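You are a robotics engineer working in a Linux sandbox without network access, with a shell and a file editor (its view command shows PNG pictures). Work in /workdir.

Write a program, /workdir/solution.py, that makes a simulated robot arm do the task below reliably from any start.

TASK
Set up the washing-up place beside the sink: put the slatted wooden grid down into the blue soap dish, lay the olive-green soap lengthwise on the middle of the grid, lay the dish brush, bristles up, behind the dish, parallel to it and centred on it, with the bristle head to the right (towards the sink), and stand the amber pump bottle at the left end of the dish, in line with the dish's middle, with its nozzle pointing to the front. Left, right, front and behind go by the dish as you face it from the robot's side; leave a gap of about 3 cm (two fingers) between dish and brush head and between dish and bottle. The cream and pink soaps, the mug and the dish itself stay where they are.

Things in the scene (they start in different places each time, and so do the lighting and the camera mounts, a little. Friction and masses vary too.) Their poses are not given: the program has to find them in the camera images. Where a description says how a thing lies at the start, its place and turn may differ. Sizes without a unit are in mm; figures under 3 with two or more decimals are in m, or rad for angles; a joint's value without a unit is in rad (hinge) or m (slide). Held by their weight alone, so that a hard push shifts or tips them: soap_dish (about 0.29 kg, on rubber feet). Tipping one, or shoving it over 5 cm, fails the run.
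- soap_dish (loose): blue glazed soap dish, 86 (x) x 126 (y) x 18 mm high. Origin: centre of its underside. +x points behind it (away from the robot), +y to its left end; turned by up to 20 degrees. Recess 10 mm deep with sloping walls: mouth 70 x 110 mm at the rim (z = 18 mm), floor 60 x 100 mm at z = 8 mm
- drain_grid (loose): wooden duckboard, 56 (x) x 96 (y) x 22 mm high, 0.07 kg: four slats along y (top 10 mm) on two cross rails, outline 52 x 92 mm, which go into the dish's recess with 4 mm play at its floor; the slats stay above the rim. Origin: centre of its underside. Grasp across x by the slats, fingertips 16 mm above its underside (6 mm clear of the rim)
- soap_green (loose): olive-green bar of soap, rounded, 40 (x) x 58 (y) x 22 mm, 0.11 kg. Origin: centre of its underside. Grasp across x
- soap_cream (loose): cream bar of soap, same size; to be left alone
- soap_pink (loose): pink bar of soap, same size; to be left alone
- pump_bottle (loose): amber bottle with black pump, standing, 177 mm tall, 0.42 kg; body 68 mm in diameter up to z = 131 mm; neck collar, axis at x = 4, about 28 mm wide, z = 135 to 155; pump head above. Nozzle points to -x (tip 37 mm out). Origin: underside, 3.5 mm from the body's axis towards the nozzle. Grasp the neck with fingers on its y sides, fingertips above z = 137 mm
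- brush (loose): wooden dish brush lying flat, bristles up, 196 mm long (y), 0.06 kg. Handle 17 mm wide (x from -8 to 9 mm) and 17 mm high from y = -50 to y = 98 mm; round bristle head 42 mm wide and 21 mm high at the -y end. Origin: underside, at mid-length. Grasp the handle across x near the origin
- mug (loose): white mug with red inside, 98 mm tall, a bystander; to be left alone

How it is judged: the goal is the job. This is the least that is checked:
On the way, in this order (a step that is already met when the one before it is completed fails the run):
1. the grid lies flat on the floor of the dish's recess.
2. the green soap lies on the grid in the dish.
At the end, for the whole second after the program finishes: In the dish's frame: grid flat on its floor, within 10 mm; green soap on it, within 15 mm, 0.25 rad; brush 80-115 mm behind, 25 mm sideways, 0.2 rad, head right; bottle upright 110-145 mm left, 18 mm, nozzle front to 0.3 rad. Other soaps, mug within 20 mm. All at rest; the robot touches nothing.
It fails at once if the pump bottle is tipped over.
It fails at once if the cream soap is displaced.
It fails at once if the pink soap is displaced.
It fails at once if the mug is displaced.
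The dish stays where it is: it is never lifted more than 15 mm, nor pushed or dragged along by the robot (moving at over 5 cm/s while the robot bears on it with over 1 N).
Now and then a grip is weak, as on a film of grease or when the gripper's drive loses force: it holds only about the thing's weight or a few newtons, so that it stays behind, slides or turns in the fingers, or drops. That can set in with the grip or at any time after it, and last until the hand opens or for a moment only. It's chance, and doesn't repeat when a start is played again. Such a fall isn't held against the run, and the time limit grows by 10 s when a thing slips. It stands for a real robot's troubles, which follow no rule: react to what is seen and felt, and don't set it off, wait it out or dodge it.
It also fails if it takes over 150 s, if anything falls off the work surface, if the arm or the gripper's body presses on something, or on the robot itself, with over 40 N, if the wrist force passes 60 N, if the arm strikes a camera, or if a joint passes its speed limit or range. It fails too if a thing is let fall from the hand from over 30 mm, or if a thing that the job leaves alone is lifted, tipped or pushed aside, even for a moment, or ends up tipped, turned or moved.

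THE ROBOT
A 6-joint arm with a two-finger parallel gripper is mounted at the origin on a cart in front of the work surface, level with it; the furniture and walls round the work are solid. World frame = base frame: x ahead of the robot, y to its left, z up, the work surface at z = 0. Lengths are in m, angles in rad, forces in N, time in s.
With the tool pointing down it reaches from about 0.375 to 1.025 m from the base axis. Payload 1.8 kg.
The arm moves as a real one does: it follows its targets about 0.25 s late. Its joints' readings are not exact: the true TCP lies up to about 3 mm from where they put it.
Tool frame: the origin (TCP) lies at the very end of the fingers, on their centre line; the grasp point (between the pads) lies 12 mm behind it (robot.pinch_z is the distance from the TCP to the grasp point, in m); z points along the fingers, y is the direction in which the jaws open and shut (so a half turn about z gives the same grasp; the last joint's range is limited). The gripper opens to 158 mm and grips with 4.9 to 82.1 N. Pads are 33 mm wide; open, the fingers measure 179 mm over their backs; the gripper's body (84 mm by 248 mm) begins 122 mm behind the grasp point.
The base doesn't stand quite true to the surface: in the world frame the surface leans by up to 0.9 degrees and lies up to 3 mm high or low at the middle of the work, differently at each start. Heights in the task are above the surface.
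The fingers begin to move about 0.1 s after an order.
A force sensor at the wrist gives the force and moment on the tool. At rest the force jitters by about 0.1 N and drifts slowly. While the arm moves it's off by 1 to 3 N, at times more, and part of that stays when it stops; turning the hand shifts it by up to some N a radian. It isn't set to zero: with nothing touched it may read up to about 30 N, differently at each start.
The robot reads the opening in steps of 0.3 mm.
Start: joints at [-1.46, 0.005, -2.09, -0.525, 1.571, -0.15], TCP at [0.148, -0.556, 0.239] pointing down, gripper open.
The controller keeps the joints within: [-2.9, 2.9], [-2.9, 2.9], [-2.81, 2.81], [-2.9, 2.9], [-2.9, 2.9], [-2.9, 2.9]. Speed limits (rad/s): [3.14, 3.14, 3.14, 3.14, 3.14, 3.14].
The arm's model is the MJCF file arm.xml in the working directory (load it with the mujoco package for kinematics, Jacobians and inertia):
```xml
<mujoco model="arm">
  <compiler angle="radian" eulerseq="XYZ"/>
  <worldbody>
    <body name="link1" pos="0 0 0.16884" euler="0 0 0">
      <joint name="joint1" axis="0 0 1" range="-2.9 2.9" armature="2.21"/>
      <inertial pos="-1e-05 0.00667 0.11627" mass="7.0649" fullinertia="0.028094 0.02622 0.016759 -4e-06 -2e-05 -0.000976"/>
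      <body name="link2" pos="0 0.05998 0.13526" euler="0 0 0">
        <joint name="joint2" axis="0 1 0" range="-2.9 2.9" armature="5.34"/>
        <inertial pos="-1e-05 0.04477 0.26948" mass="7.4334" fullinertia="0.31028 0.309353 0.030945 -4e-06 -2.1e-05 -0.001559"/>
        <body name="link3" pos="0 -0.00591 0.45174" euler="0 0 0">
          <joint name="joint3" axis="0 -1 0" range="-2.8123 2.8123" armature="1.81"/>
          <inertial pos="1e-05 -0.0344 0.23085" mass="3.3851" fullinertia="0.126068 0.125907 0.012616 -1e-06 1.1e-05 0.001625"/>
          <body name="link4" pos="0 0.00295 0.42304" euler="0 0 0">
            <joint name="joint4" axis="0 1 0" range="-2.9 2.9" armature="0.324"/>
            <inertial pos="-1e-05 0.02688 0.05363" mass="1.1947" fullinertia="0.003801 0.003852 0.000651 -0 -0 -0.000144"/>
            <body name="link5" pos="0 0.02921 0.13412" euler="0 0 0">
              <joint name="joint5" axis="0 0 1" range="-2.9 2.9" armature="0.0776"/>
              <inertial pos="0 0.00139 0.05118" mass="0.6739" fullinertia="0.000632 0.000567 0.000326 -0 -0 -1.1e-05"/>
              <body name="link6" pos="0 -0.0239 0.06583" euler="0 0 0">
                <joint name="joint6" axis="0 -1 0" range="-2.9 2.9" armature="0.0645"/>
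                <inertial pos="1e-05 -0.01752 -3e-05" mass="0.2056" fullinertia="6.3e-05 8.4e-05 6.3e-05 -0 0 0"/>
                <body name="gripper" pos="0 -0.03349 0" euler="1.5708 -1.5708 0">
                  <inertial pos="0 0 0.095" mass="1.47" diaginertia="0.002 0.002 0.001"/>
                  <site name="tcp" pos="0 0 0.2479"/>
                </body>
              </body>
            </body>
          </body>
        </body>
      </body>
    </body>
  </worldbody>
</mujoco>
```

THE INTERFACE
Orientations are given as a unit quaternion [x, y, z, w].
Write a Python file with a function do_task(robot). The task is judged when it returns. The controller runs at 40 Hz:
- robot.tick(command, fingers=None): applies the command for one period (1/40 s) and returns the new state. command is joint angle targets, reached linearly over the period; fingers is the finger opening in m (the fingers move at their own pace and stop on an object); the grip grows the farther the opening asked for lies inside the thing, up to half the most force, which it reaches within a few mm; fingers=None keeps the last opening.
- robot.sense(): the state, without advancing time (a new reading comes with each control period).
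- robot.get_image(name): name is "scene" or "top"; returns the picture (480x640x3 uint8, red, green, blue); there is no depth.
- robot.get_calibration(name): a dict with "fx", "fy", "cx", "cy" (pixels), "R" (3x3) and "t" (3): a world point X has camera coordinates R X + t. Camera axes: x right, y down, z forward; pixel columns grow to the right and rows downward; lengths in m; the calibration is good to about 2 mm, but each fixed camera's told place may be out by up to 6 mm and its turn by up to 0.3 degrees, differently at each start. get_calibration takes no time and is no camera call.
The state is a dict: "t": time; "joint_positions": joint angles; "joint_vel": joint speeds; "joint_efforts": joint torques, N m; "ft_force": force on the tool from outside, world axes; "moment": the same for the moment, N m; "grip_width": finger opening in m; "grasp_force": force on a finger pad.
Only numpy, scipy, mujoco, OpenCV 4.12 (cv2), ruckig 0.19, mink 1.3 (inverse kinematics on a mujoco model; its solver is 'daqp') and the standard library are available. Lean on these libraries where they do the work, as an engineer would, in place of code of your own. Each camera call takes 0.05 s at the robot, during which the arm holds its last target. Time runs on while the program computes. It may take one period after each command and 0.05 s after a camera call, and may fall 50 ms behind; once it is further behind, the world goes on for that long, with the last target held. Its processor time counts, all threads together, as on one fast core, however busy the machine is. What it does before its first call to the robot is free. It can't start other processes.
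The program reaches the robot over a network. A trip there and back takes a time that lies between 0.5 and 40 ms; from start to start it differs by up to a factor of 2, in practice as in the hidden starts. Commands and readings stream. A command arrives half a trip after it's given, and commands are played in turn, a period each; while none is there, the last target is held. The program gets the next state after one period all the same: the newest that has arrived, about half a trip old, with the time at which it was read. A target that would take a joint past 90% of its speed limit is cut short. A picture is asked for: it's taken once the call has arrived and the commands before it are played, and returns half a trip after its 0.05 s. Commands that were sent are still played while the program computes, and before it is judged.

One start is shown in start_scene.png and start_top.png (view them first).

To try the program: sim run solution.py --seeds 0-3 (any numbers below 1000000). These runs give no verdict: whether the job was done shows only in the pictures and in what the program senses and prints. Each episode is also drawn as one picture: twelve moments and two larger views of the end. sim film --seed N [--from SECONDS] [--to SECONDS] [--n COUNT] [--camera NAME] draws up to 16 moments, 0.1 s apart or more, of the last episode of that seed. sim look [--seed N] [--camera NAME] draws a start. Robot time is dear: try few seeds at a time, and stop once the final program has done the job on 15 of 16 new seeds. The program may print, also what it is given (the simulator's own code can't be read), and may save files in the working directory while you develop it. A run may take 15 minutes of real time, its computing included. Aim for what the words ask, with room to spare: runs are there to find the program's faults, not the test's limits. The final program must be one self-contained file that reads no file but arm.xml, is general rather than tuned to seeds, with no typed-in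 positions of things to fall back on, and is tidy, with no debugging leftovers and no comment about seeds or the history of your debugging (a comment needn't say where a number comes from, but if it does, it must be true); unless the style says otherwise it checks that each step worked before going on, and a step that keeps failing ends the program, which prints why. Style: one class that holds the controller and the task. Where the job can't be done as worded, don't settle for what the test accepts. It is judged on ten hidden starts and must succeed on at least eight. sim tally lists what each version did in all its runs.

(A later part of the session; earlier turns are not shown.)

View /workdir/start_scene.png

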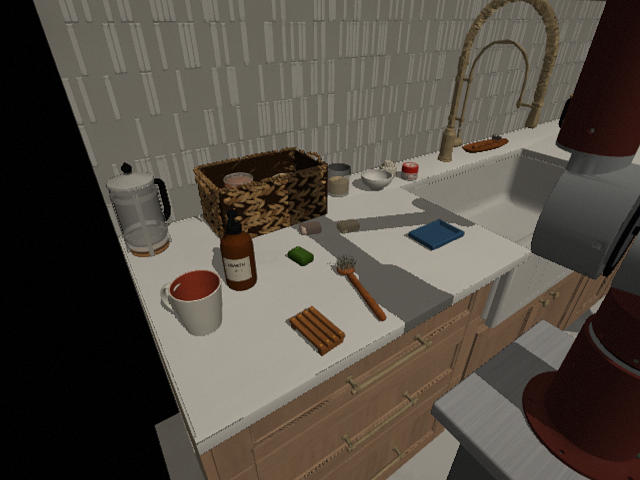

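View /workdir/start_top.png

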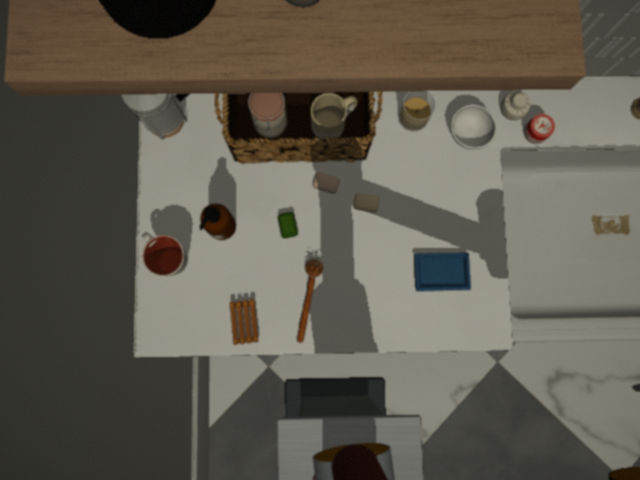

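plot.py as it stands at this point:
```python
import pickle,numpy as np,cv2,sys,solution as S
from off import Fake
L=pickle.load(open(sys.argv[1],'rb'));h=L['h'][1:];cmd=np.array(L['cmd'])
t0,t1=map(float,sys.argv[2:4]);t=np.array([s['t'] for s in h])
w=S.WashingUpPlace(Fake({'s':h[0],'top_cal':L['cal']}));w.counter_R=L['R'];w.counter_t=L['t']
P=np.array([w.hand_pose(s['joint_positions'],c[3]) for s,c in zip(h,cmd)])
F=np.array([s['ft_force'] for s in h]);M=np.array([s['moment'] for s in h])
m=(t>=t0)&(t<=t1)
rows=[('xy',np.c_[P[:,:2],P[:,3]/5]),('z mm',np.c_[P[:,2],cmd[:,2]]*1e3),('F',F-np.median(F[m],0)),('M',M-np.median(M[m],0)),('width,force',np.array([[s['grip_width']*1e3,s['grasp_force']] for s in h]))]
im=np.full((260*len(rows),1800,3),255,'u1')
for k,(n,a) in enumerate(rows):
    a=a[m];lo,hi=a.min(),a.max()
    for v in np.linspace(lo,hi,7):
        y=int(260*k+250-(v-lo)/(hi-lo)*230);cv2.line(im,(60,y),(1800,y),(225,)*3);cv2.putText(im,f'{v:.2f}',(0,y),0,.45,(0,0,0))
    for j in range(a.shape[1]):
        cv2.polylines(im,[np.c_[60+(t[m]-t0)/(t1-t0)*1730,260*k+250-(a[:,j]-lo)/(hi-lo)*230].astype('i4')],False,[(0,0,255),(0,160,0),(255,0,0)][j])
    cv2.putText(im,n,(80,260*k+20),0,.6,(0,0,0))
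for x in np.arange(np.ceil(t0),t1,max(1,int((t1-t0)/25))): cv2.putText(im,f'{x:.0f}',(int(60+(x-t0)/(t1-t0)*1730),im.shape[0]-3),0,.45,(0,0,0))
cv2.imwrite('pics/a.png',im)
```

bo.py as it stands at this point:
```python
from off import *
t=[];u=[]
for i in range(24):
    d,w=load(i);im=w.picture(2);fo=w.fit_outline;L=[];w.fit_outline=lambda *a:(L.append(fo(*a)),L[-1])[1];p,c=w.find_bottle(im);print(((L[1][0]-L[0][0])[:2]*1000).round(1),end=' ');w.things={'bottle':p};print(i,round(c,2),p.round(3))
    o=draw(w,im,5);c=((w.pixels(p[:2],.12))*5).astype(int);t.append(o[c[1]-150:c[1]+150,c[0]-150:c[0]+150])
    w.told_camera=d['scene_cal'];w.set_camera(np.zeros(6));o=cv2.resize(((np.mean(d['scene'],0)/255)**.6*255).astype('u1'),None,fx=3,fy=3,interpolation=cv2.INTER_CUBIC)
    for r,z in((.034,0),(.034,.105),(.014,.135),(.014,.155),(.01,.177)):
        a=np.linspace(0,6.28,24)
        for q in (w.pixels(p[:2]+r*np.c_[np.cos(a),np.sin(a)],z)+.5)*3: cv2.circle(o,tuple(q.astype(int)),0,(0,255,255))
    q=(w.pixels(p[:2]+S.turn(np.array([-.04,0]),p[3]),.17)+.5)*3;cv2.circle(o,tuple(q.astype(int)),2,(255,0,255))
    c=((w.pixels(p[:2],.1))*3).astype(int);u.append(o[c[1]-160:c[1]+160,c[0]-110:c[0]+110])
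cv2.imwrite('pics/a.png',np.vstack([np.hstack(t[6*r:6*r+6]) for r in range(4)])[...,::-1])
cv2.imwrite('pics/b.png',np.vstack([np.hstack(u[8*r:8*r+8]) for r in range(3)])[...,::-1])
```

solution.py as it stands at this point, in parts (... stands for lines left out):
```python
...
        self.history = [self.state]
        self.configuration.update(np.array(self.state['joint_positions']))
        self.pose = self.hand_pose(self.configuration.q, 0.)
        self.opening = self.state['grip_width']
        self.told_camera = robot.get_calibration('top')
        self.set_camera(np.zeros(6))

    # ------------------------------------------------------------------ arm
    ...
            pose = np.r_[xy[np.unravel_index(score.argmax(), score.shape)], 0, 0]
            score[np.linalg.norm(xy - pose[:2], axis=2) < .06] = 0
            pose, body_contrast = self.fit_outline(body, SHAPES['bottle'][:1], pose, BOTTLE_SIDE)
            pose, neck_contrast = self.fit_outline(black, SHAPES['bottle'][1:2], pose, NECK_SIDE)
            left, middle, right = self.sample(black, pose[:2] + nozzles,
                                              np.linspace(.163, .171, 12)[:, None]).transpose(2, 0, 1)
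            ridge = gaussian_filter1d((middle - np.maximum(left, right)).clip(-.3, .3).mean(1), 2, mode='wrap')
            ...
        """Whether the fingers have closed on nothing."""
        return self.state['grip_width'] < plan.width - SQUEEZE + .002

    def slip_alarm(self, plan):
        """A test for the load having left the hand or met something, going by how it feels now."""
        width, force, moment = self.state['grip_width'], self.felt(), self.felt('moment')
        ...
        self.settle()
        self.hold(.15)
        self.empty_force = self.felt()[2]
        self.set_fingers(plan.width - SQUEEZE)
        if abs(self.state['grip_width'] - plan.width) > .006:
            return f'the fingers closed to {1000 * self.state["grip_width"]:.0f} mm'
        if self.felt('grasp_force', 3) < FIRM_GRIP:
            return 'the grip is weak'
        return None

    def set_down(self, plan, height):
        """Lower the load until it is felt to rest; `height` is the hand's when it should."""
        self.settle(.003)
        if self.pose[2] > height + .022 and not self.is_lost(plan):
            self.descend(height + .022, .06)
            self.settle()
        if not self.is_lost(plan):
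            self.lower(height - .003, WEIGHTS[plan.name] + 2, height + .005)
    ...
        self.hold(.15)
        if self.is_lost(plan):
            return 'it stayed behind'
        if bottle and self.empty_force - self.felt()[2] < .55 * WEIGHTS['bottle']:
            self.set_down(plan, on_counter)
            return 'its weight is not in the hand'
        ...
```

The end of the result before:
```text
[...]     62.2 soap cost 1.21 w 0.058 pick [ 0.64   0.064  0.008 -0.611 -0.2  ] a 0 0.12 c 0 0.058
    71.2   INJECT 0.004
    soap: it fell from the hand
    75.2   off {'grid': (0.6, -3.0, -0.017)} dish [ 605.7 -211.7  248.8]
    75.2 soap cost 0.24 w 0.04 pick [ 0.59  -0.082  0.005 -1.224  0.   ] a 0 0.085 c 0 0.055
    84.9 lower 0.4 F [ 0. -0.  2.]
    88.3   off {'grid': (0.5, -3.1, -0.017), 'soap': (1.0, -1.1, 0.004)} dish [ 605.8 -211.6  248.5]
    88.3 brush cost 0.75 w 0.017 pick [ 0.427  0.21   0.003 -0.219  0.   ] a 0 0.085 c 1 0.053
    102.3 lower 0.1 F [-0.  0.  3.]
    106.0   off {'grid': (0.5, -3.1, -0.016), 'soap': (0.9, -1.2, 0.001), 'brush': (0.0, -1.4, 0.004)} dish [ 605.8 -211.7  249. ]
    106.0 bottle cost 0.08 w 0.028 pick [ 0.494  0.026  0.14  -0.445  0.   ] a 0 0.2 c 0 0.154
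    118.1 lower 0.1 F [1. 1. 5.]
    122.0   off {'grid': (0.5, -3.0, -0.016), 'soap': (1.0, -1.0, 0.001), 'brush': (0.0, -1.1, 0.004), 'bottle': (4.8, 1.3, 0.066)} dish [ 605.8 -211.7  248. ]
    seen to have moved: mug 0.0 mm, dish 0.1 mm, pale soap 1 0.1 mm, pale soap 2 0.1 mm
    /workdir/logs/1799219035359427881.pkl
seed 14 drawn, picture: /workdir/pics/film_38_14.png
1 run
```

```bash
cd /workdir; head -22 B.txt | tail -14; python plot.py logs/1799219035359427881.pkl 26 62;  sim film --seed 12 --from 79.7 --to 83 --n 12
```

View /workdir/pics/a.png

View /workdir/pics/part_2_12.png

```text
    22.6 grid cost 0.72 w 0.056 pick [ 0.656  0.196  0.024 -0.979 -0.55 ] a 0 0.12 c 0 0.096
    grid: the grip is weak
    33.5   off {} dish [ 605.8 -211.6  248.4]
    33.5 grid cost 0.72 w 0.056 pick [ 0.656  0.196  0.024 -0.974 -0.55 ] a 0 0.2 c 0 0.096
    40.6  grip 54.4 41 F 0.1
    47.5 lower 0.3 F [-0.  0.  3.]
    50.9   off {'grid': (1.1, -1.0, -0.004)} dish [ 605.8 -211.6  249. ]
    50.9 soap cost 1.21 w 0.04 pick [ 0.641  0.064  0.011  0.933 -0.4  ] a 0 0.12 c 0 0.083
    soap: the grip is weak
    62.2   off {'grid': (1.0, -1.0, -0.005)} dish [ 605.8 -211.5  248.6]
    62.2 soap cost 1.21 w 0.058 pick [ 0.64   0.064  0.008 -0.611 -0.2  ] a 0 0.12 c 0 0.058
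    68.6  grip 58.0 41 F 0.0
    71.2   INJECT 0.004
    soap: it fell from the hand
picture: /workdir/pics/part_2_12.png
```

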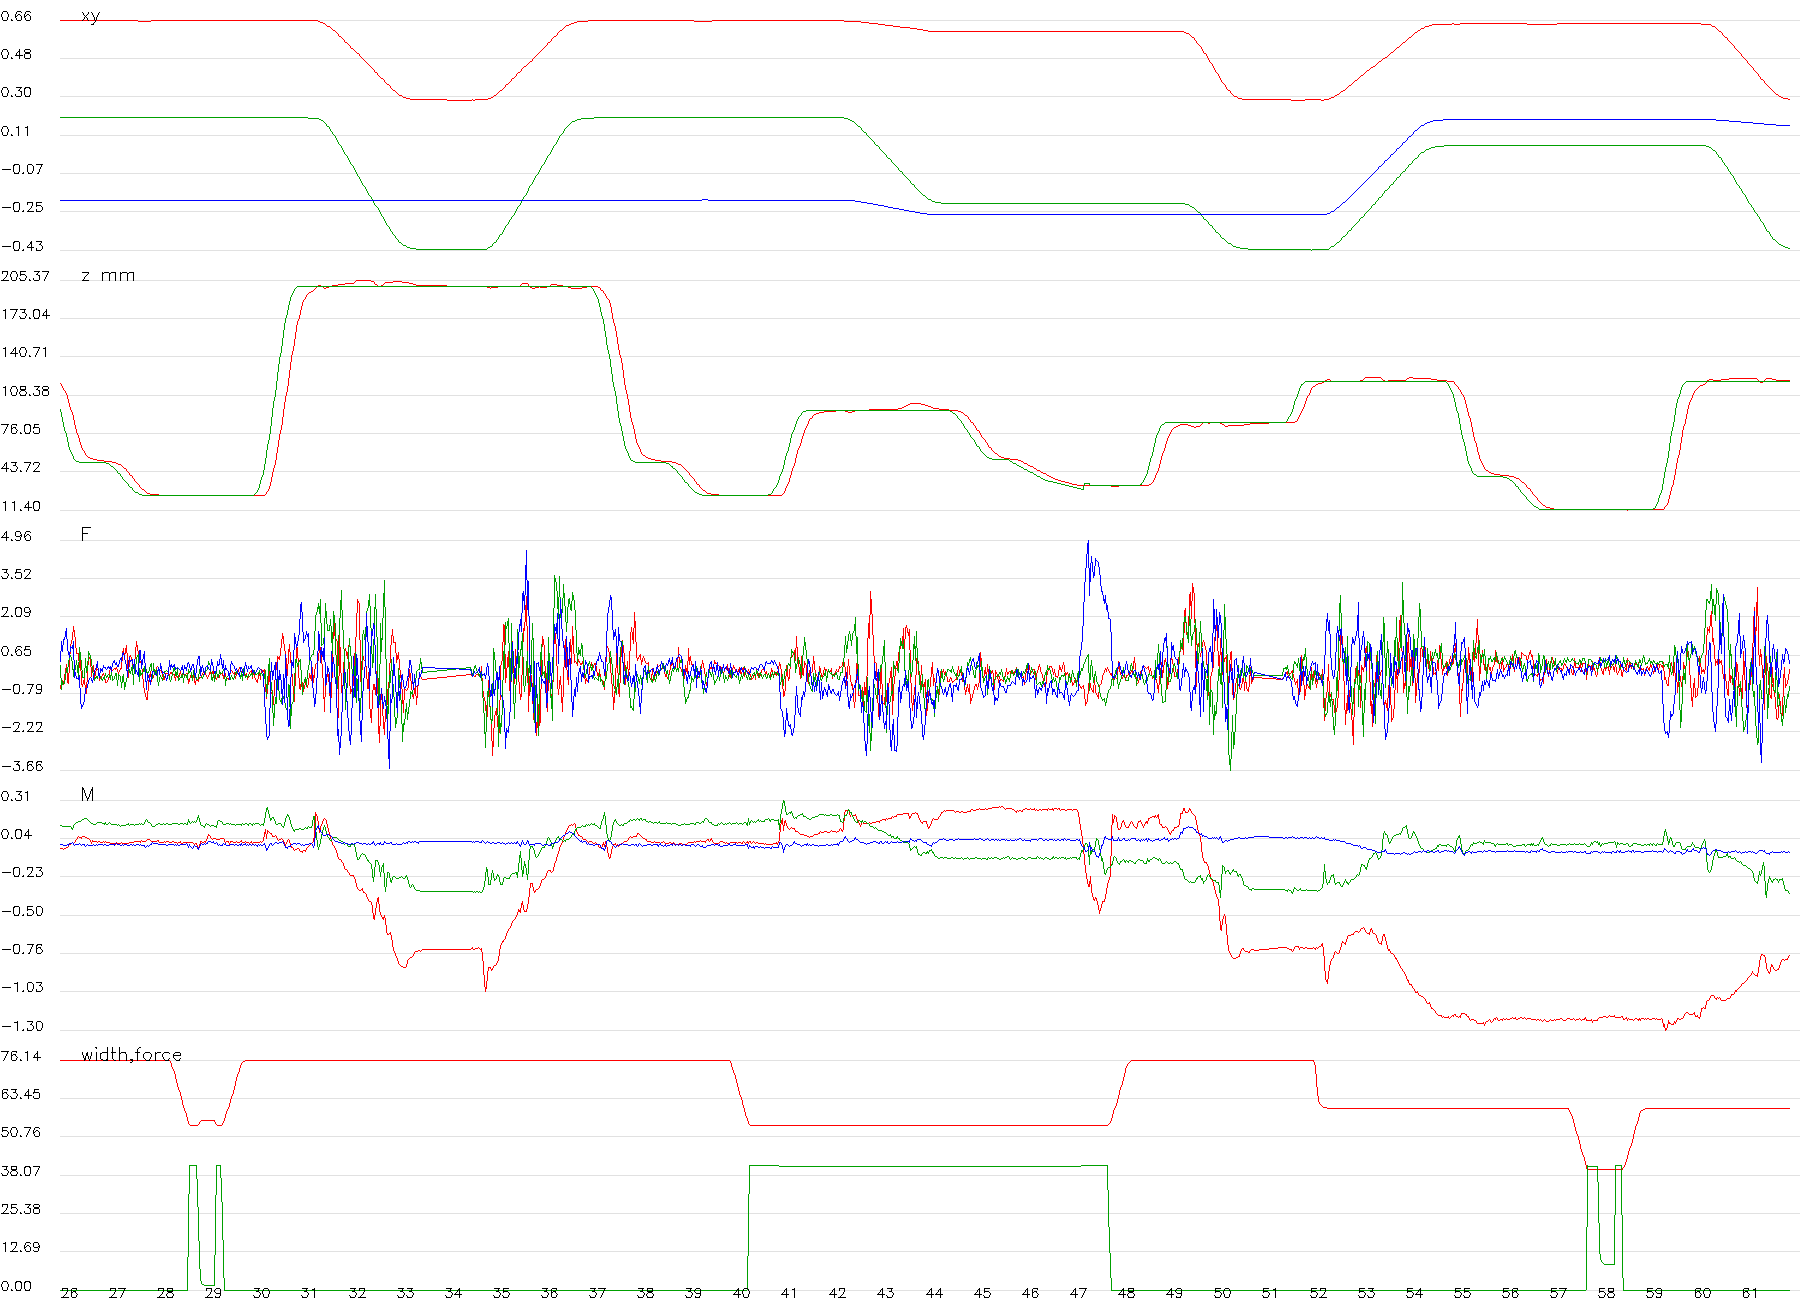

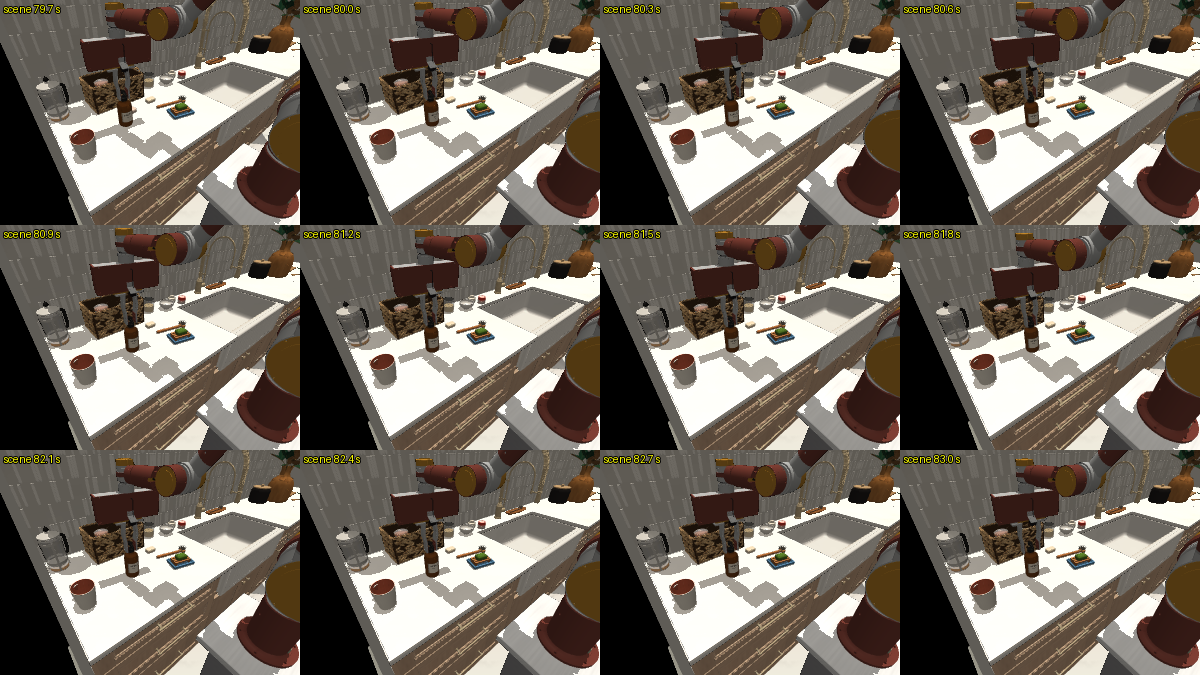

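```bash
cd /workdir; python - <<'E'
s=open('solution.py').read()
def rep(a,b):
    global s
    assert s.count(a)==1,a
    s=s.replace(a,b)
rep('''        self.set_fingers(plan.width - SQUEEZE)
        if abs(self.state['grip_width'] - plan.width) > .006:
            return f'the fingers closed to {1000 * self.state["grip_width"]:.0f} mm'
        if self.felt('grasp_force', 3) < FIRM_GRIP:
            return 'the grip is weak'
        return None
''','''        for _ in range(3):
            self.set_fingers(plan.width - SQUEEZE)
            if abs(self.state['grip_width'] - plan.width) > .006:
                return f'the fingers closed to {1000 * self.state["grip_width"]:.0f} mm'
            if self.felt('grasp_force', 3) > FIRM_GRIP:
                return None
            print(f'{plan.name}: the grip is weak')
            self.set_fingers(plan.opening)
        return 'no firm grip'
''')
rep('''    def slip_alarm(''','''    def weight_in_hand(self):
        return self.empty_force - self.felt()[2]

    def slip_alarm(''')
rep('''        self.settle(.003)
        if self.pose[2] > height + .022 and''','''        self.settle(.003)
        if plan.name == 'bottle' and self.weight_in_hand() < .3 * WEIGHTS['bottle']:
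            return
        if self.pose[2] > height + .022 and''')
rep("if bottle and self.empty_force - self.felt()[2] < .55","if bottle and self.weight_in_hand() < .55")
rep('''            pose, neck_contrast = self.fit_outline(black, SHAPES['bottle'][1:2], pose, NECK_SIDE)
''','''            neck, neck_contrast = self.fit_outline(black, SHAPES['bottle'][1:2], pose, NECK_SIDE)
            pose = (pose + neck) / 2
''')
rep('''        self.opening = self.state['grip_width']
''','''        self.opening = self.state['grip_width']
        self.empty_force = 0.
''')
open('solution.py','w').write(s)
E
python bo.py | cut -c1-60 | head -24; cat solution.py
```

View /workdir/pics/a.png

```text
[ 2.5 -0.9] 0 0.89 [ 0.357  0.315  0.    -0.628]
[0.7 1. ] 1 0.83 [0.634 0.288 0.    0.576]
[-0.7 -0.2] 2 0.82 [0.629 0.247 0.    0.759]
[-1.5  0.2] 3 0.85 [ 0.511  0.252  0.    -0.393]
[-0.3 -1.1] 4 0.89 [ 0.466  0.032  0.    -0.157]
[0.7 0.1] 5 0.77 [0.621 0.348 0.    0.759]
[-0.1 -1. ] 6 0.54 [ 0.577  0.268  0.    -0.812]
[-1.6 -1.4] 7 0.7 [0.638 0.306 0.    0.785]
[1.1 0.9] 8 0.82 [ 0.64   0.352  0.    -0.393]
[0.  0.1] 9 0.81 [ 0.6    0.296  0.    -0.471]
[ 0.5 -1.1] 10 0.58 [ 0.676  0.256  0.    -0.576]
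[0.3 0.8] 11 0.81 [0.602 0.305 0.    0.236]
[-1.2  0.1] 12 0.79 [ 0.622  0.335  0.    -0.105]
[0.6 0.2] 13 0.5 [0.66  0.252 0.    0.026]
[-1.9 -0.4] 14 0.88 [ 0.492  0.035  0.    -0.419]
[-0.8 -1.6] 15 0.6 [ 0.618  0.29   0.    -0.183]
[-0.4 -0.9] 16 0.52 [0.624 0.343 0.    0.079]
[0.2 0.7] 17 0.94 [0.52  0.227 0.    0.209]
[-1.3  0.4] 18 0.74 [0.561 0.36  0.    0.34 ]
[-0.7 -0.9] 19 0.61 [ 0.427  0.038  0.    -0.079]
[0.3 0.1] 20 0.6 [0.613 0.33  0.    0.471]
[ 1.9 -0.2] 21 0.48 [ 0.415  0.149  0.    -0.497]
[-0.2  1.2] 22 0.92 [ 0.517  0.038  0.    -0.131]
[-1.2  1.1] 23 0.83 [0.658 0.22  0.    0.   ]
"""Set up the washing-up place: grid into the dish, soap on it, brush behind, bottle beside.

The program first surveys the cell: it touches the counter to learn its height and lean, and
watches the yellow cap on its own wrist to correct the top camera's calibration. Then it repeats
look - plan - move one thing, until the picture shows everything in its place.

All planning is done in the counter's frame (z = height above the counter). A thing's pose is
(x, y, z, yaw), the hand's is (x, y, z, yaw, pitch, roll), with pitch about the jaws' axis.
"""
import contextlib
import itertools
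from types import SimpleNamespace

import cv2
import mink
import mujoco
import numpy as np
import ruckig
from scipy.ndimage import gaussian_filter1d, map_coordinates
from scipy.optimize import least_squares, minimize
from scipy.spatial.transform import Rotation

DT = 1 / 40

# Shapes are unions of upright prisms with rounded corners:
# (centre x, centre y, half x, half y, corner radius, bottom, top).
# The bottle's origin is taken on the axis of its body.
SOAP = [(0, 0, .020, .029, .007, 0, .022)]
SHAPES = {
    'dish': [(0, 0, .043, .063, .002, 0, .018)],
    'grid': [(0, 0, .028, .048, .002, 0, .022)],
    'soap': SOAP,
    'pale soap 1': SOAP,
    'pale soap 2': SOAP,
    'brush': [(0, .021, .0085, .077, .006, 0, .017), (0, -.077, .021, .021, .021, 0, .045)],
    'bottle': [(0, 0, .034, .034, .034, 0, .131), (0, 0, .014, .014, .014, 0, .177),
               (-.020, 0, .021, .005, .005, .160, .177)],
    'mug': [(0, 0, .044, .044, .044, 0, .098)],
}
MUG_HANDLE_ZONE = [(0, 0, .075, .075, .075, 0, .090)]
DISH_FLOOR = .008
GAP = .030

# The sides that make up the things' silhouettes, as (inset, height) pairs.
DISH_SIDE = [(0, .002), (0, .017)]
GRID_SIDE = [(.002, .002), (0, .014), (0, .020)]
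SOAP_SIDE = [(.004, 0), (0, .006), (0, .016), (.004, .022)]
BRUSH_SIDE = [(.002, .003), (0, .009), (.002, .015)]
BOTTLE_SIDE = [(.003, 0), (0, .006), (0, .105), (.004, .118), (.012, .129)]
NECK_SIDE = [(0, .134), (0, .153), (.005, .176)]
MUG_RIM = [(.002, .097)]

# Where each thing belongs, in the dish's frame, and how closely: (distance, angle).
GOALS = {
    'grid': (0, 0, DISH_FLOOR, 0),
    'soap': (0, 0, DISH_FLOOR + .022, 0),
    'brush': (.043 + GAP + .021, 0, 0, 0),
    'bottle': (0, .063 + GAP + .034, 0, 0),
}
TOLERANCES = {'grid': (.004, .06), 'soap': (.005, .10), 'brush': (.006, .07), 'bottle': (.006, .14)}
SYMMETRIC = ('grid', 'soap')
SUPPORTS = {'grid': ('dish',), 'soap': ('dish', 'grid'), 'brush': (), 'bottle': ()}

# Grips, the best first: (y on the thing, fingertip height, hand's yaw on the thing, width).
GRIPS = {
    'grid': [(0, .015, np.pi / 2, .056), (0, .015, 0, .096)],
    'soap': [(0, .005, np.pi / 2, .040), (0, .005, 0, .058)],
    'brush': [(-.012, .003, np.pi / 2, .017), (.010, .003, np.pi / 2, .017)],
    'bottle': [(0, .140, 0, .028), (0, .095, .9, .066), (0, .095, -.9, .066)],
}
SQUEEZE = .010    # how far inside a thing the fingers are ordered
FIRM_GRIP = 15.   # N on a pad
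WEIGHTS = {'grid': .7, 'soap': 1.1, 'brush': .6, 'bottle': 4.1}

# The fixed cell: the usable part of the counter, and the furniture the hand must keep out of.
COUNTER_X, COUNTER_Y = (.29, .78), (-.42, .47)
FURNITURE = [
    (.500, .780, 1.00, .300, 0, 0, 2.0),       # side wall
    (.880, .105, .151, .165, 0, 0, .158),      # basket
    (.880, .400, .100, .100, 0, 0, .220),      # coffee press
    (.890, -.300, .115, .250, 0, 0, .110),     # crockery along the back wall
    (.880, .150, .205, .450, 0, .550, .620),   # shelf
]
LOOK_FROM = np.array([.28, -.43])   # the arm is out of the top camera's view of the counter here

# The yellow cap on the wrist, on the tool's axis.
CAP_HEIGHT, CAP_RADIUS, CAP_SIDE = .348, .0285, .022

MIN_CLEARANCE, GOOD_CLEARANCE = .003, .025
MAX_TRIES = 5
LAST_TOUCH_UP = 120.   # no time after this to improve on a thing that is nearly in place


def wrap(angle, period=2 * np.pi):
    return (angle + period / 2) % period - period / 2


def turn(xy, yaw):
    """Rotate plane vectors (last axis: x, y) by yaw."""
    x, y, c, s = xy[..., 0], xy[..., 1], np.cos(yaw), np.sin(yaw)
    return np.stack([c * x - s * y, s * x + c * y], -1)


def compose(pose, local):
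    """The pose (x, y, z, yaw) of something that lies at `local` in the frame `pose`."""
    local = np.asarray(local, float)
    return np.r_[pose[:2] + turn(local[:2], pose[3]), pose[2:4] + local[2:4]]


def hand_rotation(pose):
    return Rotation.from_euler('ZYX', pose[..., 3:] + [0, 0, np.pi]).as_matrix()


def outside(part, xy):
    """Signed distance of plane points from a prism's outline."""
    cx, cy, hx, hy, radius = part[:5]
    dx, dy = np.abs(xy[..., 0] - cx) - hx + radius, np.abs(xy[..., 1] - cy) - hy + radius
    return np.hypot(dx.clip(0), dy.clip(0)) + np.maximum(dx, dy).clip(None, 0) - radius


def outline(parts, step):
    """Points along the outline of a union of prisms, and the outward normals there."""
    points, normals = [], []
    for part in parts:
        cx, cy, hx, hy, radius = part[:5]
        rim = []
        for k, (sx, sy) in enumerate([(1, 1), (-1, 1), (-1, -1), (1, -1)]):
            corner = np.array([sx * (hx - radius), sy * (hy - radius)])
            following = corner * ([-1, 1] if k % 2 == 0 else [1, -1])
            arc = int(radius * np.pi / 2 / step) + 1
            for angle in (k + (np.arange(arc) + .5) / arc) * np.pi / 2:
                rim.append((corner, [np.cos(angle), np.sin(angle)]))
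            side = round(np.linalg.norm(following - corner) / step)
            for u in (np.arange(side) + .5) / max(side, 1):
                rim.append((corner + u * (following - corner), turn(np.array([0., 1.]), k * np.pi / 2)))
        for core, normal in rim:
            point = core + (cx, cy) + radius * np.array(normal)
            if all(outside(other, point) > -1e-6 for other in parts):
                points.append(point)
                normals.append(normal)
    return np.array(points), np.array(normals)


def lattice(*axes):
    return np.stack(np.meshgrid(*axes, indexing='ij'), -1)


def ramp(values, low, high):
    return np.clip((values - low) / (high - low), 0, 1).astype(np.float32)


def chroma(image):
    """The red, green and blue shares of each pixel, which shadows hardly change."""
    return np.moveaxis(image / (image.sum(2, keepdims=True) + .02), 2, 0)


class WashingUpPlace:
    """The arm's controller, its vision and planning, and the task."""

    def __init__(self, robot):
        self.robot = robot
        self.model = mujoco.MjModel.from_xml_path('arm.xml')
        self.data = mujoco.MjData(self.model)
        self.configuration = mink.Configuration(self.model)
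        self.tcp_task = mink.FrameTask('tcp', 'site', position_cost=1., orientation_cost=1.)
        self.joint_limits = [mink.ConfigurationLimit(self.model)]
        self.profiler = ruckig.Ruckig(1)
        self.counter_R, self.counter_t = np.eye(3), np.zeros(3)
        self.things, self.places, self.placed = {}, dict(GOALS), set()

        self.state = robot.sense()
        self.history = [self.state]
        self.configuration.update(np.array(self.state['joint_positions']))
        self.pose = self.hand_pose(self.configuration.q, 0.)
        self.opening = self.state['grip_width']
        self.empty_force = 0.
        self.told_camera = robot.get_calibration('top')
        self.set_camera(np.zeros(6))

    # ------------------------------------------------------------------ arm

    def tcp(self, joints):
        """The TCP's position and rotation in the world."""
        self.data.qpos[:] = joints
        mujoco.mj_kinematics(self.model, self.data)
        return self.data.site_xpos[0].copy(), self.data.site_xmat[0].reshape(3, 3).copy()

    def hand_pose(self, joints, near_yaw):
        position, rotation = self.tcp(joints)
        yaw, pitch, roll = Rotation.from_matrix(self.counter_R.T @ rotation).as_euler('ZYX')
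        return np.r_[self.counter_R.T @ (position - self.counter_t),
                     near_yaw + wrap(yaw - near_yaw), pitch, wrap(roll - np.pi)]

    def measured_pose(self, ticks_ago=0):
        return self.hand_pose(self.history[-1 - ticks_ago]['joint_positions'], self.pose[3])

    def felt(self, key='ft_force', ticks=6):
        """The mean of a sensor's latest readings."""
        return np.mean([state[key] for state in self.history[-ticks:]], axis=0)

    def step(self, pose):
        """Command a hand pose and the current finger opening for one period."""
        self.tcp_task.set_target(mink.SE3.from_rotation_and_translation(
            mink.SO3.from_matrix(self.counter_R @ hand_rotation(pose)),
            self.counter_R @ pose[:3] + self.counter_t))
        for _ in range(2):
            velocity = mink.solve_ik(self.configuration, [self.tcp_task], DT, 'daqp', 1e-8,
                                     limits=self.joint_limits)
            self.configuration.integrate_inplace(velocity, DT)
        if np.linalg.norm(self.tcp_task.compute_error(self.configuration)) > .01:
            raise RuntimeError(f'the hand cannot reach {pose.round(3)}')
        self.pose = pose.copy()
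        self.state = self.robot.tick(self.configuration.q, self.opening)
        self.history.append(self.state)

    def hold(self, seconds):
        for _ in range(round(seconds / DT)):
            self.step(self.pose)

    def settle(self, within=.001):
        """Wait for the arm to catch up with its target."""
        for _ in range(round(1.5 / DT)):
            error = self.measured_pose() - self.pose
            if np.linalg.norm(error[:3]) < within and np.abs(error[3:]).max() < 12 * within:
                return
            self.step(self.pose)

    def move(self, goal, speed=.45, alarm=None):
        """Move the hand in a straight line. Stops and returns False if alarm() comes true."""
        start, change = self.pose, goal - self.pose
        way = np.linalg.norm(change[:3])
        length = max(way, .6 * way + .23 * abs(change[3]), .6 * np.abs(change[4:]).max())
        if length < 1e-5:
            return True
        request, profile = ruckig.InputParameter(1), ruckig.Trajectory(1)
        request.target_position = [length]
        request.max_velocity, request.max_acceleration, request.max_jerk = [speed], [3 * speed], [20 * speed]
        self.profiler.calculate(request, profile)
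        for time in np.arange(DT, profile.duration + DT, DT):
            self.step(start + change * profile.at_time(min(time, profile.duration))[0][0] / length)
            if alarm and alarm():
                return False
            earlier = self.history[max(-12, -len(self.history))]['ft_force']
            if change[2] < 1e-3 and np.linalg.norm(self.felt(ticks=2) - earlier) > 18:
                self.step(self.measured_pose(8))
                self.hold(.5)
                raise RuntimeError('the hand ran into something')
        return True

    def raised(self, height, pose=None):
        """The given (or the commanded) hand pose at another height."""
        pose = (self.pose if pose is None else pose).copy()
        pose[2] = height
        return pose

    def lower(self, height, force, slow_from):
        """Creep down to a height; stop on feeling a force and return the height it was felt at."""
        free = self.felt()[2]
        for waited in range(round(8 / DT)):
            speed = .010 if self.pose[2] < slow_from else .022
            self.step(self.raised(max(height, self.pose[2] - speed * DT)))
            here = self.measured_pose()[2]
            if self.state['ft_force'][2] - free > force:
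                self.step(self.raised(here + .002))
                self.hold(.1)
                self.step(self.raised(here + .0003))
                return here
            if here < height + .0007:
                break
        return None

    def set_fingers(self, opening, speed=.06):
        for self.opening in np.linspace(self.opening, opening, int(abs(opening - self.opening) / speed / DT) + 2):
            self.step(self.pose)
        self.hold(.3)

    # --------------------------------------------------------------- vision

    def set_camera(self, correction):
        """Express the top camera, shifted and turned by a correction, in the counter's frame."""
        told = self.told_camera
        rotation = np.array(told['R']) @ Rotation.from_rotvec(correction[3:]).as_matrix()
        centre = correction[:3] - np.array(told['R']).T @ told['t']
        self.camera_R = rotation @ self.counter_R
        self.camera_at = self.counter_R.T @ (centre - self.counter_t)

    def pixels(self, xy, z):
        points = np.concatenate([xy, np.broadcast_to(z, xy.shape[:-1])[..., None]], -1)
        seen, told = (points - self.camera_at) @ self.camera_R.T, self.told_camera
        return seen[..., :2] / seen[..., 2:] * [told['fx'], told['fy']] + [told['cx'], told['cy']]

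    def sample(self, image, xy, z):
        """The values of a one-channel image at points in space."""
        uv = self.pixels(xy, z)
        return map_coordinates(image, [uv[..., 1], uv[..., 0]], order=1, mode='nearest')

    def picture(self, frames):
        """The top picture, averaged against noise and scaled so that the counter is white."""
        image = np.mean([self.robot.get_image('top') for _ in range(frames)], axis=0, dtype=np.float32)
        uv = self.pixels(lattice(np.arange(*COUNTER_X, .01), np.arange(*COUNTER_Y, .01)), 0.).astype(int)
        colours = image[uv[..., 1], uv[..., 0]].reshape(-1, 3)
        return image / np.median(colours[colours.sum(1) >= np.median(colours.sum(1))], axis=0)

    def blank(self, image, parts, pose, grow=.004):
        """Clear the image where the given prisms appear."""
        for part in parts:
            points, normals = outline([part], .02)
            xy = pose[:2] + turn(points + grow * normals, pose[3])
            uv = np.vstack([self.pixels(xy, pose[2] + z) for z in part[5:]])
< truncated lines 334-602 >
...empty_route(self.pose, plan.pick, plan.opening, plan.ignored)
        # The bottle is carried just clear of the counter if it can be, as it would topple after a fall.
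        lifts = {.014: 0, .040: .8} if plan.name == 'bottle' else {.050: 0, .072: .2, .115: .5}
        heights = {plan.pick[2] - self.things[plan.name][2] + lift: extra for lift, extra in lifts.items()}
        load = self.load_points(plan.name, self.things[plan.name], plan.pick)
        plan.carry = plan.approach and self.route(plan.pick, plan.place, plan.width, heights, plan.ignored, load)
        return bool(plan.carry)

    def goal(self, name):
        return compose(self.things['dish'], self.places[name])

    def choose_places(self):
        """If a thing that has to stay lies in the brush's or the bottle's place, take the nearest free one."""
        steps = np.linspace(-.012, .012, 13)
        shifts = lattice(steps, steps, [0], [0]).reshape(-1, 4)
        for name, across in (('brush', 1), ('bottle', 0)):
            poses = np.array([compose(self.things['dish'], shift + GOALS[name]) for shift in shifts])
            room = self.room_around(name, poses, ('dish', *GOALS))
            cost = np.hypot(shifts[:, across], shifts[:, 1 - across] / 2) + 3 * (.006 - room).clip(0)
            best = cost.argmin()
            if room[best] < MIN_CLEARANCE:
                raise RuntimeError(f'the place for the {name} is taken by something that has to stay')
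            self.places[name] = shifts[best] + GOALS[name]
            if np.abs(shifts[best]).max() > .001:
                print(f'the {name} cannot go exactly where asked, as something that has to stay is in the way: '
                      f'it goes {1000 * shifts[best, 0]:+.0f} mm behind and {1000 * shifts[best, 1]:+.0f} mm left of there')

    def offset(self, name):
        """A thing's shift from its place, along the dish's axes, and its turn."""
        pose, goal = self.things[name], self.goal(name)
        return turn(pose[:2] - goal[:2], -goal[3]), wrap(pose[3] - goal[3], np.pi if name in SYMMETRIC else 2 * np.pi)

    def misplacement(self, name):
        """How far a thing is from its place, in multiples of its tolerance."""
        offset, angle = map(np.abs, self.offset(name))
        if name == 'grid':   # it lies flat only if all its corners are over the floor of the recess
            offset += angle * np.array([.046, .026])
        return max(offset.max() / TOLERANCES[name][0], angle / TOLERANCES[name][1])

    def free_spots(self, room, extra_obstacles=()):
        """Points on the counter with at least `room` around them."""
        spots = lattice(np.arange(.39, .65, .02), np.arange(-.32, .35, .02)).reshape(-1, 2)
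        obstacles = self.obstacles() + [(MUG_HANDLE_ZONE, self.things['mug']), *extra_obstacles]
        poses = np.pad(spots, [(0, 0), (0, 4)], constant_values=0.) - [0, 0, 1, 0, 0, 0]
        return spots[self.distances(np.zeros((1, 3)), poses, obstacles) > room]

    @contextlib.contextmanager
    def supposing(self, name, pose):
        actual, self.things[name] = self.things[name], pose
        yield
        self.things[name] = actual

    def first_moves(self, pending, thorough=False):
        """For the pending things that can go to their places now: (cost of all the rest, grip options)."""
        moves = []
        for rank, name in enumerate(pending):
            if name == 'soap' and 'grid' in pending:
                continue
            if not thorough and moves and min(cost for cost, _ in moves) < .25 * (rank + len(pending)):
                break
            options = self.grip_options(name, self.goal(name))
            if options:
                rest = [other for other in pending if other != name]
                with self.supposing(name, self.goal(name)):
                    later = min((cost for cost, _ in self.first_moves(rest)), default=20 * len(rest))
                moves.append((options[0].cost + .25 * rank + later, options))
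        return sorted(moves, key=lambda move: move[0])

    def direct_move(self, pending):
        """A plan that takes one of the pending things to its place, or None."""
        for thorough in (False, True):
            for _, options in self.first_moves(pending, thorough):
                for plan in options[:4]:
                    if self.add_routes(plan):
                        return plan
        return None

    def clearing_move(self, pending):
        """A plan that puts a thing aside so that a pending one can then go to its place, or None."""
        spots = self.free_spots(.06, [(SHAPES[name], self.goal(name)) for name in GOALS])
        for name in sorted(GOALS, key=lambda name: name not in pending):
            thing = self.things[name]
            for spot in spots[np.argsort(np.linalg.norm(spots - thing[:2], axis=1))[:60:15]]:
                aside = np.r_[spot, 0, thing[3]]
                for plan in self.grip_options(name, aside)[:1]:
                    with self.supposing(name, aside):
                        helps = self.direct_move(pending)
                    if helps and self.add_routes(plan):
                        return plan
        return None

    # ----------------------------------------------------------------- task

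    def travel(self, spot, yaw, opening, without=()):
        """Take the empty, upright hand to above a spot, at whichever height the way is free."""
        waypoints = self.empty_route(self.pose, np.r_[spot, .12, yaw, 0, 0], opening, without)
        if not waypoints:
            raise RuntimeError(f'there is no free way to {np.round(spot, 3)}')
        self.follow(waypoints[:-1], opening)

    def follow(self, waypoints, opening):
        self.move(waypoints[0], .3)
        self.opening = opening
        for waypoint in waypoints[1:]:
            self.move(waypoint)

    def survey(self):
        """Touch the counter at three far-apart spots, and calibrate the top camera on the way."""
        spots = self.free_spots(.05)
        spots = spots[spots[:, 0] < .62]
        corners = spots[cv2.convexHull(spots.astype(np.float32), returnPoints=False)[:, 0]]
        triangle = max(itertools.combinations(corners, 3), key=lambda c: abs(np.linalg.det(c[1:] - c[0])))
        touches, sightings = [], []
        for spot in sorted(triangle, key=lambda spot: spot[1]):
            poses = np.array([[*spot, .002, yaw, 0, 0] for yaw in np.linspace(-1.5, 1.5, 13)])
            pose = poses[np.argmin(self.risks(poses, .05) + .02 * np.abs(poses[:, 3] - self.pose[3]))]
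            self.travel(spot, pose[3], .002)
            self.move(self.raised(max(self.pose[2], .145)), .3)
            sightings += self.sight_cap()
            self.move(self.raised(.018), .25)
            sightings += self.sight_cap()
            height = self.lower(-.018, 2.5, .011)
            if height is None:
                raise RuntimeError('the hand did not feel the counter')
            touches.append([*spot, height])
            self.move(self.raised(.085), .3)
        if len(sightings) < 3:
            raise RuntimeError('cannot make out the wrist in the top picture')

        def residuals(correction):
            self.set_camera(correction)
            misses = [(self.pixels(cap[:2], cap[2]) - pixel) / .4 for cap, pixel in sightings]
            return np.r_[np.ravel(misses), correction[:3] / .0035, correction[3:] / .0025]

        correction = least_squares(residuals, np.zeros(6), x_scale=.003, loss='soft_l1', f_scale=2).x
        touches = np.array(touches)
        slope_x, slope_y, level = np.linalg.solve(np.c_[touches[:, :2], np.ones(3)], touches[:, 2])
        if np.hypot(slope_x, slope_y) > .035:
            raise RuntimeError('the touches on the counter do not fit a level surface')
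        self.counter_R = Rotation.from_rotvec([slope_y, -slope_x, 0]).as_matrix()
        self.counter_t = np.array([0, 0, level])
        self.pose = self.hand_pose(self.configuration.q, self.pose[3])
        self.set_camera(correction)

    def is_lost(self, plan):
        """Whether the fingers have closed on nothing."""
        return self.state['grip_width'] < plan.width - SQUEEZE + .002

    def weight_in_hand(self):
        return self.empty_force - self.felt()[2]

    def slip_alarm(self, plan):
        """A test for the load having left the hand or met something, going by how it feels now."""
        width, force, moment = self.state['grip_width'], self.felt(), self.felt('moment')

        def slipped():
            nonlocal moment
            if self.is_lost(plan) or np.linalg.norm(self.felt(ticks=3) - force) > 8:
                return True
            if plan.name != 'bottle':
                return False
            # The bottle is heavy enough to be felt sliding down and dragging on the counter.
            moment = moment + .03 * (self.state['moment'] - moment)
            return (abs(self.state['grip_width'] - width) > .003 or self.felt('grasp_force', 2) < FIRM_GRIP
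                    or self.felt(ticks=5)[2] - force[2] > 2.5
                    or np.linalg.norm((self.felt('moment', 3) - moment)[:2]) > .3)
        return slipped

    def descend(self, height, speed):
        """Move down briskly; stop and return False on coming down on something."""
        free = self.felt()[2]
        if self.move(self.raised(height), speed, lambda: self.state['ft_force'][2] - free > 5):
            return True
        self.step(self.raised(self.measured_pose()[2] + .003))
        self.hold(.3)
        return False

    def grasp(self, plan):
        """Go to a thing and close on it. Returns what went wrong, or None."""
        self.follow(plan.approach[:-1], plan.opening)
        self.settle(.004)
        self.move(self.raised(min(self.pose[2], plan.pick[2] + .028)), .25)
        self.settle(.002)
        if not self.descend(plan.pick[2], .05) and self.pose[2] > plan.pick[2] + .014:
            return 'the fingers came down on something'
        self.settle()
        self.hold(.15)
        self.empty_force = self.felt()[2]
        for _ in range(3):
            self.set_fingers(plan.width - SQUEEZE)
            if abs(self.state['grip_width'] - plan.width) > .006:
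                return f'the fingers closed to {1000 * self.state["grip_width"]:.0f} mm'
            if self.felt('grasp_force', 3) > FIRM_GRIP:
                return None
            print(f'{plan.name}: the grip is weak')
            self.set_fingers(plan.opening)
        return 'no firm grip'

    def set_down(self, plan, height):
        """Lower the load until it is felt to rest; `height` is the hand's when it should."""
        self.settle(.003)
        if plan.name == 'bottle' and self.weight_in_hand() < .3 * WEIGHTS['bottle']:
            return
        if self.pose[2] > height + .022 and not self.is_lost(plan):
            self.descend(height + .022, .06)
            self.settle()
        if not self.is_lost(plan):
            self.lower(height - .003, WEIGHTS[plan.name] + 2, height + .005)

    def carry(self, plan):
        """Lift the gripped thing, carry it and set it down. Returns what went wrong, or None."""
        bottle = plan.name == 'bottle'
        on_counter = plan.pick[2] - self.things[plan.name][2]
        top, *level, place = plan.carry
        self.move(top, .05 if bottle else .15)
        self.settle(.002)
        self.hold(.15)
        if self.is_lost(plan):
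            return 'it stayed behind'
        if bottle and self.weight_in_hand() < .55 * WEIGHTS['bottle']:
            self.set_down(plan, on_counter)
            return 'its weight is not in the hand'

        slipped = self.slip_alarm(plan)
        for waypoint in level:
            if not self.move(waypoint, .10 if bottle else .25, slipped):
                before = self.measured_pose(4)
                self.step(np.r_[before[:2], self.pose[2], before[3], self.pose[4:]])
                self.hold(.3)
                self.set_down(plan, on_counter)
                return 'it slipped on the way'
        self.set_down(plan, place[2])
        return 'it fell from the hand' if self.is_lost(plan) else None

    def transfer(self, plan):
        """Move a thing as planned, then take the arm out of the camera's view."""
        trouble = self.grasp(plan) or self.carry(plan)
        if trouble:
            print(f'{plan.name}: {trouble}')
        self.hold(.1)
        self.set_fingers(plan.opening)
        # Until the next look, the thing is taken to be under the hand.
        self.things[plan.name] = np.r_[self.pose[:2], 0, self.things[plan.name][3] + self.pose[3] - plan.pick[3]]
        self.travel(LOOK_FROM, np.clip(self.pose[3], -2.4, .8), plan.opening, plan.ignored)

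    def pending(self):
        """The things still to be moved. Those that are nearly in place wait until the others are."""
        off = {name: self.misplacement(name) for name in GOALS}
        self.placed = {name for name in GOALS if off[name] <= (1.5 if name in self.placed else 1)}
        if 'grid' not in self.placed:
            self.placed.discard('soap')
        unplaced = [name for name in GOALS if name not in self.placed]
        urgent = [name for name in unplaced if off[name] > 2 or 'grid' in unplaced]
        return urgent or (unplaced if self.state['t'] < LAST_TOUCH_UP else [])

    def run(self):
        image = self.picture(2)
        self.find_things(image, bystanders=True)
        self.survey()
        self.find_things(image, bystanders=True)
        self.choose_places()
        start, tries = dict(self.things), dict.fromkeys(GOALS, 0)
        while pending := self.pending():
            plan = self.direct_move(pending) or self.clearing_move(pending)
            if not plan:
                raise RuntimeError(f'there is no room to move the {" or the ".join(pending)}')
            tries[plan.name] += 1
            if tries[plan.name] > MAX_TRIES:
                raise RuntimeError(f'the {plan.name} is not in its place after {MAX_TRIES} tries')
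            self.transfer(plan)
            self.hold(.4)
            image = self.picture(2)
            self.find_things(image)
        self.report(image, start)

    def report(self, image, start):
        """Print how the last picture shows the things, and how far those that should stay have moved."""
        for name in GOALS:
            (x, y), angle = self.offset(name)
            print(f'{name}: seen {1000 * x:+.1f} mm, {1000 * y:+.1f} mm, {angle:+.2f} rad from its place')
        self.find_things(image, bystanders=True)
        now = np.array([pose[:2] for name, pose in self.things.items() if name not in GOALS])
        shifts = {name: np.linalg.norm(now - pose[:2], axis=1).min() for name, pose in start.items() if name not in GOALS}
        print('seen to have moved:', ', '.join(f'{name} {1000 * shift:.1f} mm' for name, shift in shifts.items()))


def do_task(robot):
    try:
        WashingUpPlace(robot).run()
    except RuntimeError as reason:
        print(f'stopped: {reason}')
```

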